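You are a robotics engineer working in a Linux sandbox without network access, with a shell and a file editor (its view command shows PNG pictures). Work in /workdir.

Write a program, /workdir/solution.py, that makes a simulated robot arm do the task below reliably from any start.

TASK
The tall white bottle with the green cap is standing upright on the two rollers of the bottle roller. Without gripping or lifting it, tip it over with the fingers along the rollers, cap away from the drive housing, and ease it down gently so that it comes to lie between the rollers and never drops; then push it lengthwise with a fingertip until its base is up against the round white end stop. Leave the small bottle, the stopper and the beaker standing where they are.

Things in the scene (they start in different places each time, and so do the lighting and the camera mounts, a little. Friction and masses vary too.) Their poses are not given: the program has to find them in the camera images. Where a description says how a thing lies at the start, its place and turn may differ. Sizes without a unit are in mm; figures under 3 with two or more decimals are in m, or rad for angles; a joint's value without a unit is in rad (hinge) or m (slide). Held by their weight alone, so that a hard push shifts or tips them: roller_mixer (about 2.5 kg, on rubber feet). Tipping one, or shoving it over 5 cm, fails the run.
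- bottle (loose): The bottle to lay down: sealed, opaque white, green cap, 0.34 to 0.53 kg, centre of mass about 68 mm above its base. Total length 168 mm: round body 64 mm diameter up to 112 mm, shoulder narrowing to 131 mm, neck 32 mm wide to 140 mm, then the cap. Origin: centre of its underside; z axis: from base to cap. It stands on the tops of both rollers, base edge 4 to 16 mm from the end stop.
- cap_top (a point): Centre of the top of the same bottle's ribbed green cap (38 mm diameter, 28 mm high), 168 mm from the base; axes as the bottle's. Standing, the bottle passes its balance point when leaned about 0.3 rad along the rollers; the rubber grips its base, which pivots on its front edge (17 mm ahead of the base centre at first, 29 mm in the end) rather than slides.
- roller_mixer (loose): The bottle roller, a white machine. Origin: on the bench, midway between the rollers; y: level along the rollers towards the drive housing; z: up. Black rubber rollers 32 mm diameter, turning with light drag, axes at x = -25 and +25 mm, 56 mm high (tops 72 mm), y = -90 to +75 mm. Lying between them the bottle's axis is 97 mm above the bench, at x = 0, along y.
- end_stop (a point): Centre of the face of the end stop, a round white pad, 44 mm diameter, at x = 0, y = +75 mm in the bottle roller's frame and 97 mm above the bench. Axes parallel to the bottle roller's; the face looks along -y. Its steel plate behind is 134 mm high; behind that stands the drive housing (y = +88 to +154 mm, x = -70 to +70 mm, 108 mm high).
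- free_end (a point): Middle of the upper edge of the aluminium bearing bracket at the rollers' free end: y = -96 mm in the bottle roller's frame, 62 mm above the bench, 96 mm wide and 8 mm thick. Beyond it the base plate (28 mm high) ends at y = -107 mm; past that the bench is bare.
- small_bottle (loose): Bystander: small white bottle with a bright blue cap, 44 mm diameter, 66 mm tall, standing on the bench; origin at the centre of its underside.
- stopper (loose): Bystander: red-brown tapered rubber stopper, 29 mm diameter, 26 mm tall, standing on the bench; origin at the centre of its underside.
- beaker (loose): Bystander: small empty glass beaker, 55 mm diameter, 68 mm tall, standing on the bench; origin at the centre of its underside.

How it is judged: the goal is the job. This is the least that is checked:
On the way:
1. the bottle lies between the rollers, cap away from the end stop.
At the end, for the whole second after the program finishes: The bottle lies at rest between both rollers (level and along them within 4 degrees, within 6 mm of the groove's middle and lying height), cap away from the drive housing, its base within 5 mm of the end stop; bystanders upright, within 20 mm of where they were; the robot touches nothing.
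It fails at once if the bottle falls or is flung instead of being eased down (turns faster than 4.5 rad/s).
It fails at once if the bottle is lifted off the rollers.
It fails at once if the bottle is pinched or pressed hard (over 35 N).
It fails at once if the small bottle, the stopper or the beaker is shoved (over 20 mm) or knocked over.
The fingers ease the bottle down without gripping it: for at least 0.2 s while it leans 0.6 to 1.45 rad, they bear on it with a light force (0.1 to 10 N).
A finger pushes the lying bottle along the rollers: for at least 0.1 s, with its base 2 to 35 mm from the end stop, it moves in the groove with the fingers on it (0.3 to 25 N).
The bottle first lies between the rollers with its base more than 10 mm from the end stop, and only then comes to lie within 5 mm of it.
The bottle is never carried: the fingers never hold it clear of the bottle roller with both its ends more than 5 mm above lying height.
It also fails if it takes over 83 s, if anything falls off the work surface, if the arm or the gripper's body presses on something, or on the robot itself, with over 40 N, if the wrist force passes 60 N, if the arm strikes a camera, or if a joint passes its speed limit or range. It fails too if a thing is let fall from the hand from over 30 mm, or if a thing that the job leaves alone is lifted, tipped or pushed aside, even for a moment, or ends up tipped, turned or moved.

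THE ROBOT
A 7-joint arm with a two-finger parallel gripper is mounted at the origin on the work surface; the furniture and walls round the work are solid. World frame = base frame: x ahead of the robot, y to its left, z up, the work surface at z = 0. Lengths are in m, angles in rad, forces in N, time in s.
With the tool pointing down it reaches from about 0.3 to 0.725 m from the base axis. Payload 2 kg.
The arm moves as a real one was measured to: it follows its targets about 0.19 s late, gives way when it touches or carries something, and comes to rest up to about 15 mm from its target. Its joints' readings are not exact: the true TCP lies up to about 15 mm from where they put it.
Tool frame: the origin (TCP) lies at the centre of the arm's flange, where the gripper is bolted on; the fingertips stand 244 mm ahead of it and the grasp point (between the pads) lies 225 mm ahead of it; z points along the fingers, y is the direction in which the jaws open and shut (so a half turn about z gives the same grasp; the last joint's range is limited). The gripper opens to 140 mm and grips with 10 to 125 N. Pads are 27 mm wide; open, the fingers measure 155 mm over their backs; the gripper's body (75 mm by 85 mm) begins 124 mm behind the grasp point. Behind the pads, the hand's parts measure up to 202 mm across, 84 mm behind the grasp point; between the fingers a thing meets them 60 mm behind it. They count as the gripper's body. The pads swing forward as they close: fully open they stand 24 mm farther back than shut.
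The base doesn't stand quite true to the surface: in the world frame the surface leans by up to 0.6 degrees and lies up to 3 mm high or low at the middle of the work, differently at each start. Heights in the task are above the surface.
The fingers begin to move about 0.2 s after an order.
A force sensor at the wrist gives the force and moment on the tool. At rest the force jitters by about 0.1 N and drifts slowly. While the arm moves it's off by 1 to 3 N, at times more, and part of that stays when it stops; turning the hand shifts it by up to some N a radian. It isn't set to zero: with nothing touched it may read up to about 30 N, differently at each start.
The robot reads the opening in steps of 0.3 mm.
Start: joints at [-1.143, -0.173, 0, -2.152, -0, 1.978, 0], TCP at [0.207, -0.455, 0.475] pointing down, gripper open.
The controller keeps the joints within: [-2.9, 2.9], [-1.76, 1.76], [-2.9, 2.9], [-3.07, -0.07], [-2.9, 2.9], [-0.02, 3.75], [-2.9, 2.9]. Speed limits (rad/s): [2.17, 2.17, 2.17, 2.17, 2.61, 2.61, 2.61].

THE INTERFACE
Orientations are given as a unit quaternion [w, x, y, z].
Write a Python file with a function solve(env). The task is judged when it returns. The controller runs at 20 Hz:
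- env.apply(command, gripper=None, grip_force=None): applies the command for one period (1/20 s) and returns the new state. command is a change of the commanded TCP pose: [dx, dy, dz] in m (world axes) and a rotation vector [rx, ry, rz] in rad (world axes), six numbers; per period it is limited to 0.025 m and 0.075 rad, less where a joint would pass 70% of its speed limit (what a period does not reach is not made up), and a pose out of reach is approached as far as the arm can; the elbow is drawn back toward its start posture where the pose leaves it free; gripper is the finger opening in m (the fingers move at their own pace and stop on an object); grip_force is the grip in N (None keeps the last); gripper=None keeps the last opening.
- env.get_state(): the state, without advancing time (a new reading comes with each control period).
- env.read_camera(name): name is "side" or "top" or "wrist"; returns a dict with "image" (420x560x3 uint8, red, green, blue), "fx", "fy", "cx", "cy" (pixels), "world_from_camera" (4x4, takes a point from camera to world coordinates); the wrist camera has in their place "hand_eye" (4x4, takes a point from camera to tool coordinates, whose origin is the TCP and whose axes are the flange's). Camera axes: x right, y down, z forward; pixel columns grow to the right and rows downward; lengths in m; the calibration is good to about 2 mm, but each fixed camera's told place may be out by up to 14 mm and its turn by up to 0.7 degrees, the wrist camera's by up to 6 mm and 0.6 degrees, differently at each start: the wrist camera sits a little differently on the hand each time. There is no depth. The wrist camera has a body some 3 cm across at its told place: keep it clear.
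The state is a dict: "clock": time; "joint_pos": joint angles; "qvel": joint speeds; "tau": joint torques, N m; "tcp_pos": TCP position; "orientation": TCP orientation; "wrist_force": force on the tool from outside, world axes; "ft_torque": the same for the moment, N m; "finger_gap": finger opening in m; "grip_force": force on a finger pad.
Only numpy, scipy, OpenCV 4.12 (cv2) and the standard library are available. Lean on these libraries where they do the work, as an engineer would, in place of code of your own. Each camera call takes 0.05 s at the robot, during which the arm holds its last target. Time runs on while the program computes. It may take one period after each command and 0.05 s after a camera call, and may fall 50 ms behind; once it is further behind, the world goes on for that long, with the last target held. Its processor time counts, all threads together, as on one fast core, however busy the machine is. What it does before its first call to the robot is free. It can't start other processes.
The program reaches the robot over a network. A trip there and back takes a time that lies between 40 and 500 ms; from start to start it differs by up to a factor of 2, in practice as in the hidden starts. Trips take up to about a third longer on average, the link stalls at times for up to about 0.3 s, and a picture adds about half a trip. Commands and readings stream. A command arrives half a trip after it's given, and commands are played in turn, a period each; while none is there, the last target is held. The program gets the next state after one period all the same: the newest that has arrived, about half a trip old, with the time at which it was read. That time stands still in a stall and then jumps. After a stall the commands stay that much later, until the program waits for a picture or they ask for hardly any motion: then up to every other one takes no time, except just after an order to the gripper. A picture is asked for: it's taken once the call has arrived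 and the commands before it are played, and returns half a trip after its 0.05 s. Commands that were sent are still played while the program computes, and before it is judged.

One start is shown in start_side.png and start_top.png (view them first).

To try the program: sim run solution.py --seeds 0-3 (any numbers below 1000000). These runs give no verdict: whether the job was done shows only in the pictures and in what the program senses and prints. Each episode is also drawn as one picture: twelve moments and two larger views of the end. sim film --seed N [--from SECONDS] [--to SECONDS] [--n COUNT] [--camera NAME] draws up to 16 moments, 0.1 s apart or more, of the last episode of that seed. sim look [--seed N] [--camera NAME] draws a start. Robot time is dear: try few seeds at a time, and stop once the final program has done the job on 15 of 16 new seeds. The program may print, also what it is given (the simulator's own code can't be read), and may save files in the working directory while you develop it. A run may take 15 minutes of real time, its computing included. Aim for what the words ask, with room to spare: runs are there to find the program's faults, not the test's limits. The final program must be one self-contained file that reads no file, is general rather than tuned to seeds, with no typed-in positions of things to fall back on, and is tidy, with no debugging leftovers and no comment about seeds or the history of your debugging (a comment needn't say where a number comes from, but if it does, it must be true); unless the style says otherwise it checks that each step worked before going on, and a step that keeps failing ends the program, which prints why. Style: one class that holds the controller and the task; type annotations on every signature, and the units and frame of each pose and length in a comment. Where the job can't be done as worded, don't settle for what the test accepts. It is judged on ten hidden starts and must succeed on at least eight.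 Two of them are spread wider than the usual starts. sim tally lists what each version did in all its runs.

View /workdir/start_side.png

View /workdir/start_top.png

```bash
cd /workdir; ls -la; sim --help; sim run --help; sim look --help; sim film --help; nproc; python3 -V
```

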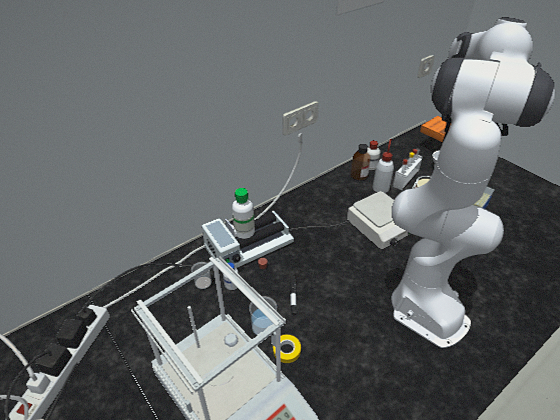

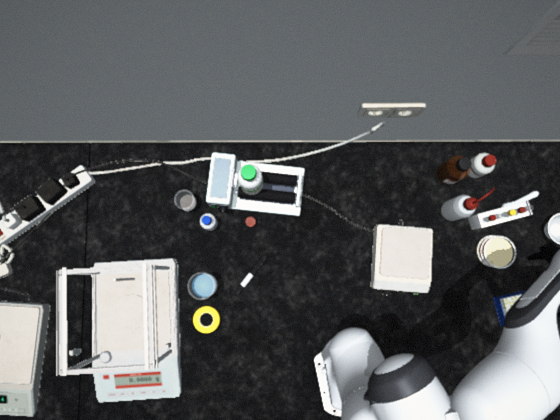

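```text
total 812
drwxr-xr-x  3 agent agent   4096 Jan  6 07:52 .
drwxr-xr-x 23 root  root    4096 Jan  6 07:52 ..
drwxr-xr-x  2 agent agent   4096 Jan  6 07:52 pics
-rw-r--r--  1 agent agent 425811 Jan  1  1970 start_side.png
-rw-r--r--  1 agent agent 393109 Jan  1  1970 start_top.png
usage: sim [-h] {run,look,film,tally} ...

positional arguments:
  {run,look,film,tally}

options:
  -h, --help            show this help message and exit
usage: sim run [-h] [--seeds SEEDS] [--film] program

positional arguments:
  program

options:
  -h, --help     show this help message and exit
  --seeds SEEDS
  --film
usage: sim look [-h] [--seed SEED] [--camera CAMERA]

options:
  -h, --help       show this help message and exit
  --seed SEED
  --camera CAMERA
usage: sim film [-h] [--seed SEED] [--from START] [--to STOP] [--n N]
                [--camera CAMERA]

options:
  -h, --help       show this help message and exit
  --seed SEED
  --from START
  --to STOP
  --n N
  --camera CAMERA
4
Python 3.13.15
```

```bash
cd /workdir; for s in 0 1 2 3 4 5; do sim look --seed $s --camera top; done; sim look --seed 0 --camera wrist; sim look --seed 0 --camera side; ls pics; python3 -c "import scipy,cv2,numpy;print(scipy.__version__,numpy.__version__)"; python3 -c "import matplotlib"; sim tally
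```

```text
picture: /workdir/pics/look_1.png
picture: /workdir/pics/look_2.png
picture: /workdir/pics/look_3.png
picture: /workdir/pics/look_4.png
picture: /workdir/pics/look_5.png
picture: /workdir/pics/look_6.png
picture: /workdir/pics/look_7.png
picture: /workdir/pics/look_8.png
look_1.png
look_2.png
look_3.png
look_4.png
look_5.png
look_6.png
look_7.png
look_8.png
1.16.1 2.3.5
no runs yet
Traceback (most recent call last):
  File "<string>", line 1, in <module>
    import matplotlib
ModuleNotFoundError: No module named 'matplotlib'
```

```bash
cd /workdir; python3 -c "
import cv2,numpy as np
ims=[cv2.imread(f'pics/look_{i}.png') for i in range(1,9)]
print([i.shape for i in ims])
cv2.imwrite('m.png',np.vstack([np.hstack(ims[0:3]),np.hstack(ims[3:6]),np.hstack([ims[6],ims[7],ims[7]*0])]))"
```

View /workdir/m.png

```text
[(420, 560, 3), (420, 560, 3), (420, 560, 3), (420, 560, 3), (420, 560, 3), (420, 560, 3), (420, 560, 3), (420, 560, 3)]
```

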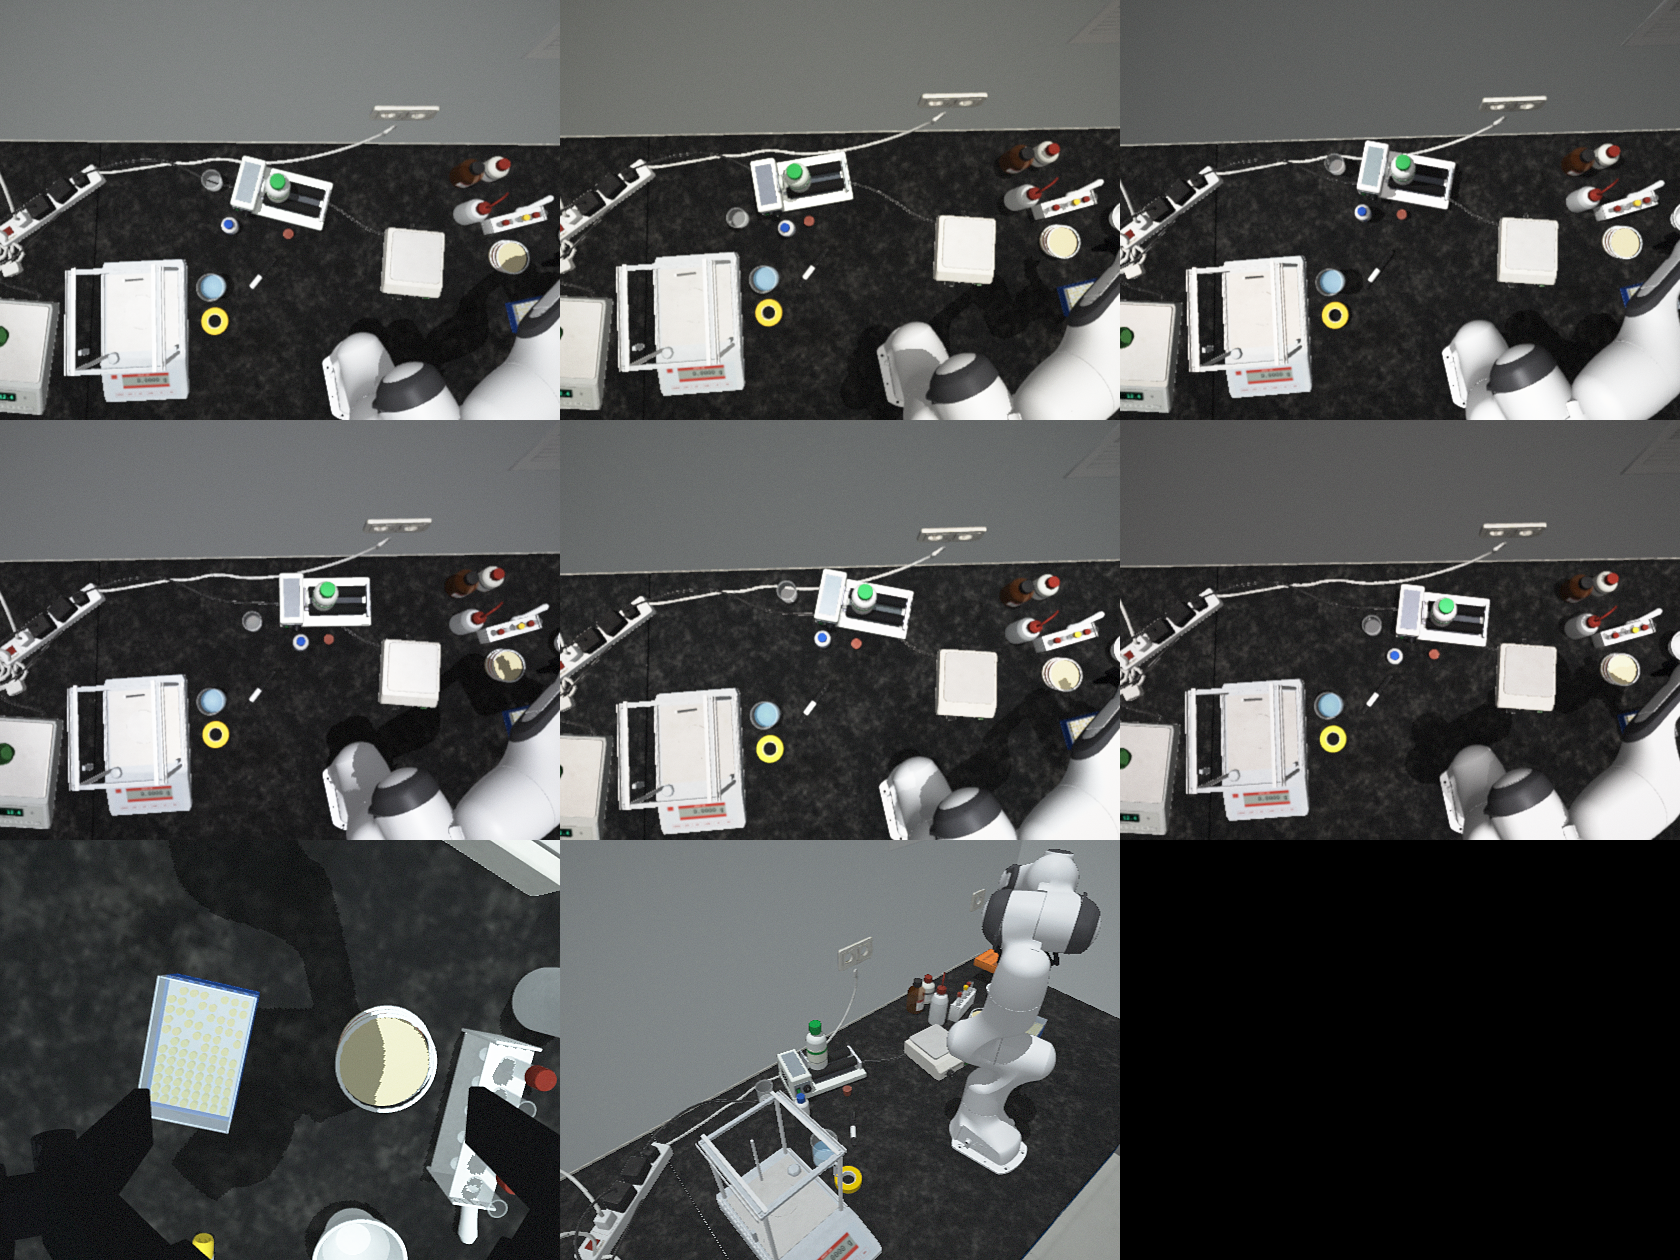

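```bash
cd /workdir; mkdir -p dev; cat > dev/dump.py <<'E'
import pickle, numpy as np, time
def solve(env):
    np.set_printoptions(precision=4,suppress=True)
    s=env.get_state(); d={'s':s}
    for n in ('top','side','wrist'):
        d[n]=env.read_camera(n); print(n,{k:v for k,v in d[n].items() if k!='image'}, env.get_state()['clock'])
    print(s)
    pickle.dump(d,open('/workdir/dev/dump_%d.pkl'%int(d['top']['image'].astype(int).sum()%100000),'wb'))
E
sim run dev/dump.py --seeds 0-1; ls dev pics
```

```text
seed 0: ran (1.69 s)
  peaks (forces smoothed over 0.04 s; joint_speed as a share of its limit): {'wrist_N': 0.07, 'joint_speed': 0.0}
  printed:
    top {'fx': 507.7608380631319, 'fy': 507.7608380631319, 'cx': 282.83989764348235, 'cy': 206.12649980375937, 'world_from_camera': array([[-0.003 , -0.9927,  0.1209,  0.2684],
           [-1.    ,  0.0035,  0.0039,  0.2007],
           [-0.0043, -0.1208, -0.9927,  1.4675],
           [ 0.    ,  0.    ,  0.    ,  1.    ]])} 0.1083
    side {'fx': 429.00363591013587, 'fy': 429.00363591013587, 'cx': 281.00362418879854, 'cy': 206.42785937713637, 'world_from_camera': array([[-0.638 , -0.5142,  0.5732, -0.3602],
           [-0.7699,  0.4411, -0.4613,  0.7918],
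           [-0.0157, -0.7356, -0.6772,  1.0461],
           [ 0.    ,  0.    ,  0.    ,  1.    ]])} 0.2417
    wrist {'fx': 467.63205610577126, 'fy': 467.63205610577126, 'cx': 286.1823113738156, 'cy': 211.38887059231504, 'hand_eye': array([[-0.0005,  0.98  ,  0.199 , -0.067 ],
           [-1.    , -0.0007,  0.0005,  0.0089],
           [ 0.0007, -0.199 ,  0.98  ,  0.0205],
           [ 0.    ,  0.    ,  0.    ,  1.    ]])} 0.3583
    {'clock': 0.0, 'joint_pos': array([-1.143 , -0.1741,  0.0002, -2.1509, -0.    ,  1.9786,  0.    ]), 'qvel': array([-0.0023, -0.0012, -0.0016,  0.    ,  0.0014,  0.0043,  0.0004]), 'tau': array([ -0.0999, -25.0619,  -0.2736,  23.7033,   0.6517,   2.4887,
            -0.0351]), 'tcp_pos': array([ 0.2075, -0.455 ,  0.4758]), 'orientation': array([ 0.0005,  0.8411, -0.5408,  0.0007]), 'wrist_force': array([  7.2818,  13.9714, -23.4005]), 'ft_torque': array([ 0.4229, -0.0193,  0.1183]), 'grip_force': 0.0, 'finger_gap': 0.139988}
seed 1: ran (1.79 s)
  peaks (forces smoothed over 0.04 s; joint_speed as a share of its limit): {'wrist_N': 0.05, 'joint_speed': 0.0}
  printed:
    top {'fx': 507.7608380631319, 'fy': 507.7608380631319, 'cx': 282.83989764348235, 'cy': 206.12649980375937, 'world_from_camera': array([[-0.0189, -0.9958,  0.089 ,  0.2701],
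           [-0.9998,  0.0188, -0.0019,  0.202 ],
           [ 0.0002, -0.0891, -0.996 ,  1.455 ],
           [ 0.    ,  0.    ,  0.    ,  1.    ]])} 0.125
    side {'fx': 429.00363591013587, 'fy': 429.00363591013587, 'cx': 281.00362418879854, 'cy': 206.42785937713637, 'world_from_camera': array([[-0.6536, -0.5243,  0.5458, -0.3337],
           [-0.7568,  0.4495, -0.4745,  0.8024],
           [ 0.0035, -0.7232, -0.6907,  1.0699],
           [ 0.    ,  0.    ,  0.    ,  1.    ]])} 0.275
    wrist {'fx': 467.63205610577126, 'fy': 467.63205610577126, 'cx': 286.1823113738156, 'cy': 211.38887059231504, 'hand_eye': array([[-0.0005,  0.98  ,  0.199 , -0.067 ],
           [-1.    , -0.0007,  0.0005,  0.0089],
           [ 0.0007, -0.199 ,  0.98  ,  0.0205],
           [ 0.    ,  0.    ,  0.    ,  1.    ]])} 0.45
    {'clock': 0.0, 'joint_pos': array([-1.143 , -0.1741,  0.0001, -2.1509,  0.    ,  1.9786, -0.    ]), 'qvel': array([-0.002 ,  0.0002,  0.0022,  0.0022,  0.0013,  0.0022,  0.001 ]), 'tau': array([  0.1661, -25.1008,   0.0485,  23.7203,   0.6835,   2.4922,
            -0.037 ]), 'tcp_pos': array([ 0.2075, -0.455 ,  0.4758]), 'orientation': array([ 0.0005,  0.8411, -0.5408,  0.0007]), 'wrist_force': array([  2.0739, -13.3365,  -6.0346]), 'ft_torque': array([ 0.0301, -0.004 ,  0.0037]), 'grip_force': 0.0, 'finger_gap': 0.139988}
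2 run
dev:
dump.py
dump_1313.pkl
dump_97058.pkl

pics:
look_1.png
look_2.png
look_3.png
look_4.png
look_5.png
look_6.png
look_7.png
look_8.png
```

```bash
cd /workdir; cat > dev/a.py <<'E'
import pickle,glob,numpy as np,cv2
from scipy.spatial.transform import Rotation as R
np.set_printoptions(precision=4,suppress=True)
def bp(c,u,v,z):
    T=c['world_from_camera'];d=T[:3,:3]@[(u-c['cx'])/c['fx'],(v-c['cy'])/c['fy'],1];return T[:3,3]+d*(z-T[2,3])/d[2]
d=pickle.load(open(sorted(glob.glob('dev/dump*.pkl'))[0],'rb'))
for f in glob.glob('dev/dump*.pkl'):
    d=pickle.load(open(f,'rb'))
    if abs(d['top']['world_from_camera'][0,3]-.2684)<1e-4: break
c=d['top']
for n,p in dict(cap=(277,181,.24),wall=(280,143,0),hot1=(385,228,.08),hot2=(444,232,.08),hot3=(441,294,.08),wash=(487,208,.17),brown=(478,171,.15),bal=(185,261,.05),free=(328,203,.06),sock=(405,112,.25)).items(): print(n,bp(c,*p))
print(R.from_quat(d['s']['orientation'],scalar_first=True).as_matrix())
cv2.imwrite('m.png',np.vstack([cv2.resize(c['image'][130:260,190:390,::-1],None,fx=5,fy=5,interpolation=cv2.INTER_CUBIC),cv2.resize(d['side']['image'][160:290,170:370,::-1],None,fx=5,fy=5,interpolation=cv2.INTER_CUBIC)]))
E
python3 dev/a.py
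```

View /workdir/m.png

```text
cap [0.4799 0.2196 0.24  ]
wall [0.6351 0.2142 0.    ]
hot1 [ 0.376  -0.0732  0.08  ]
hot2 [ 0.3645 -0.234   0.08  ]
hot3 [ 0.1975 -0.219   0.08  ]
wash [ 0.4196 -0.3186  0.17  ]
brown [ 0.5201 -0.308   0.15  ]
bal [0.2884 0.4785 0.05  ]
free [0.4481 0.08   0.06  ]
sock [ 0.6496 -0.0968  0.25  ]
[[ 0.415  -0.9098  0.0007]
 [-0.9098 -0.415  -0.0016]
 [ 0.0018  0.     -1.    ]]
```

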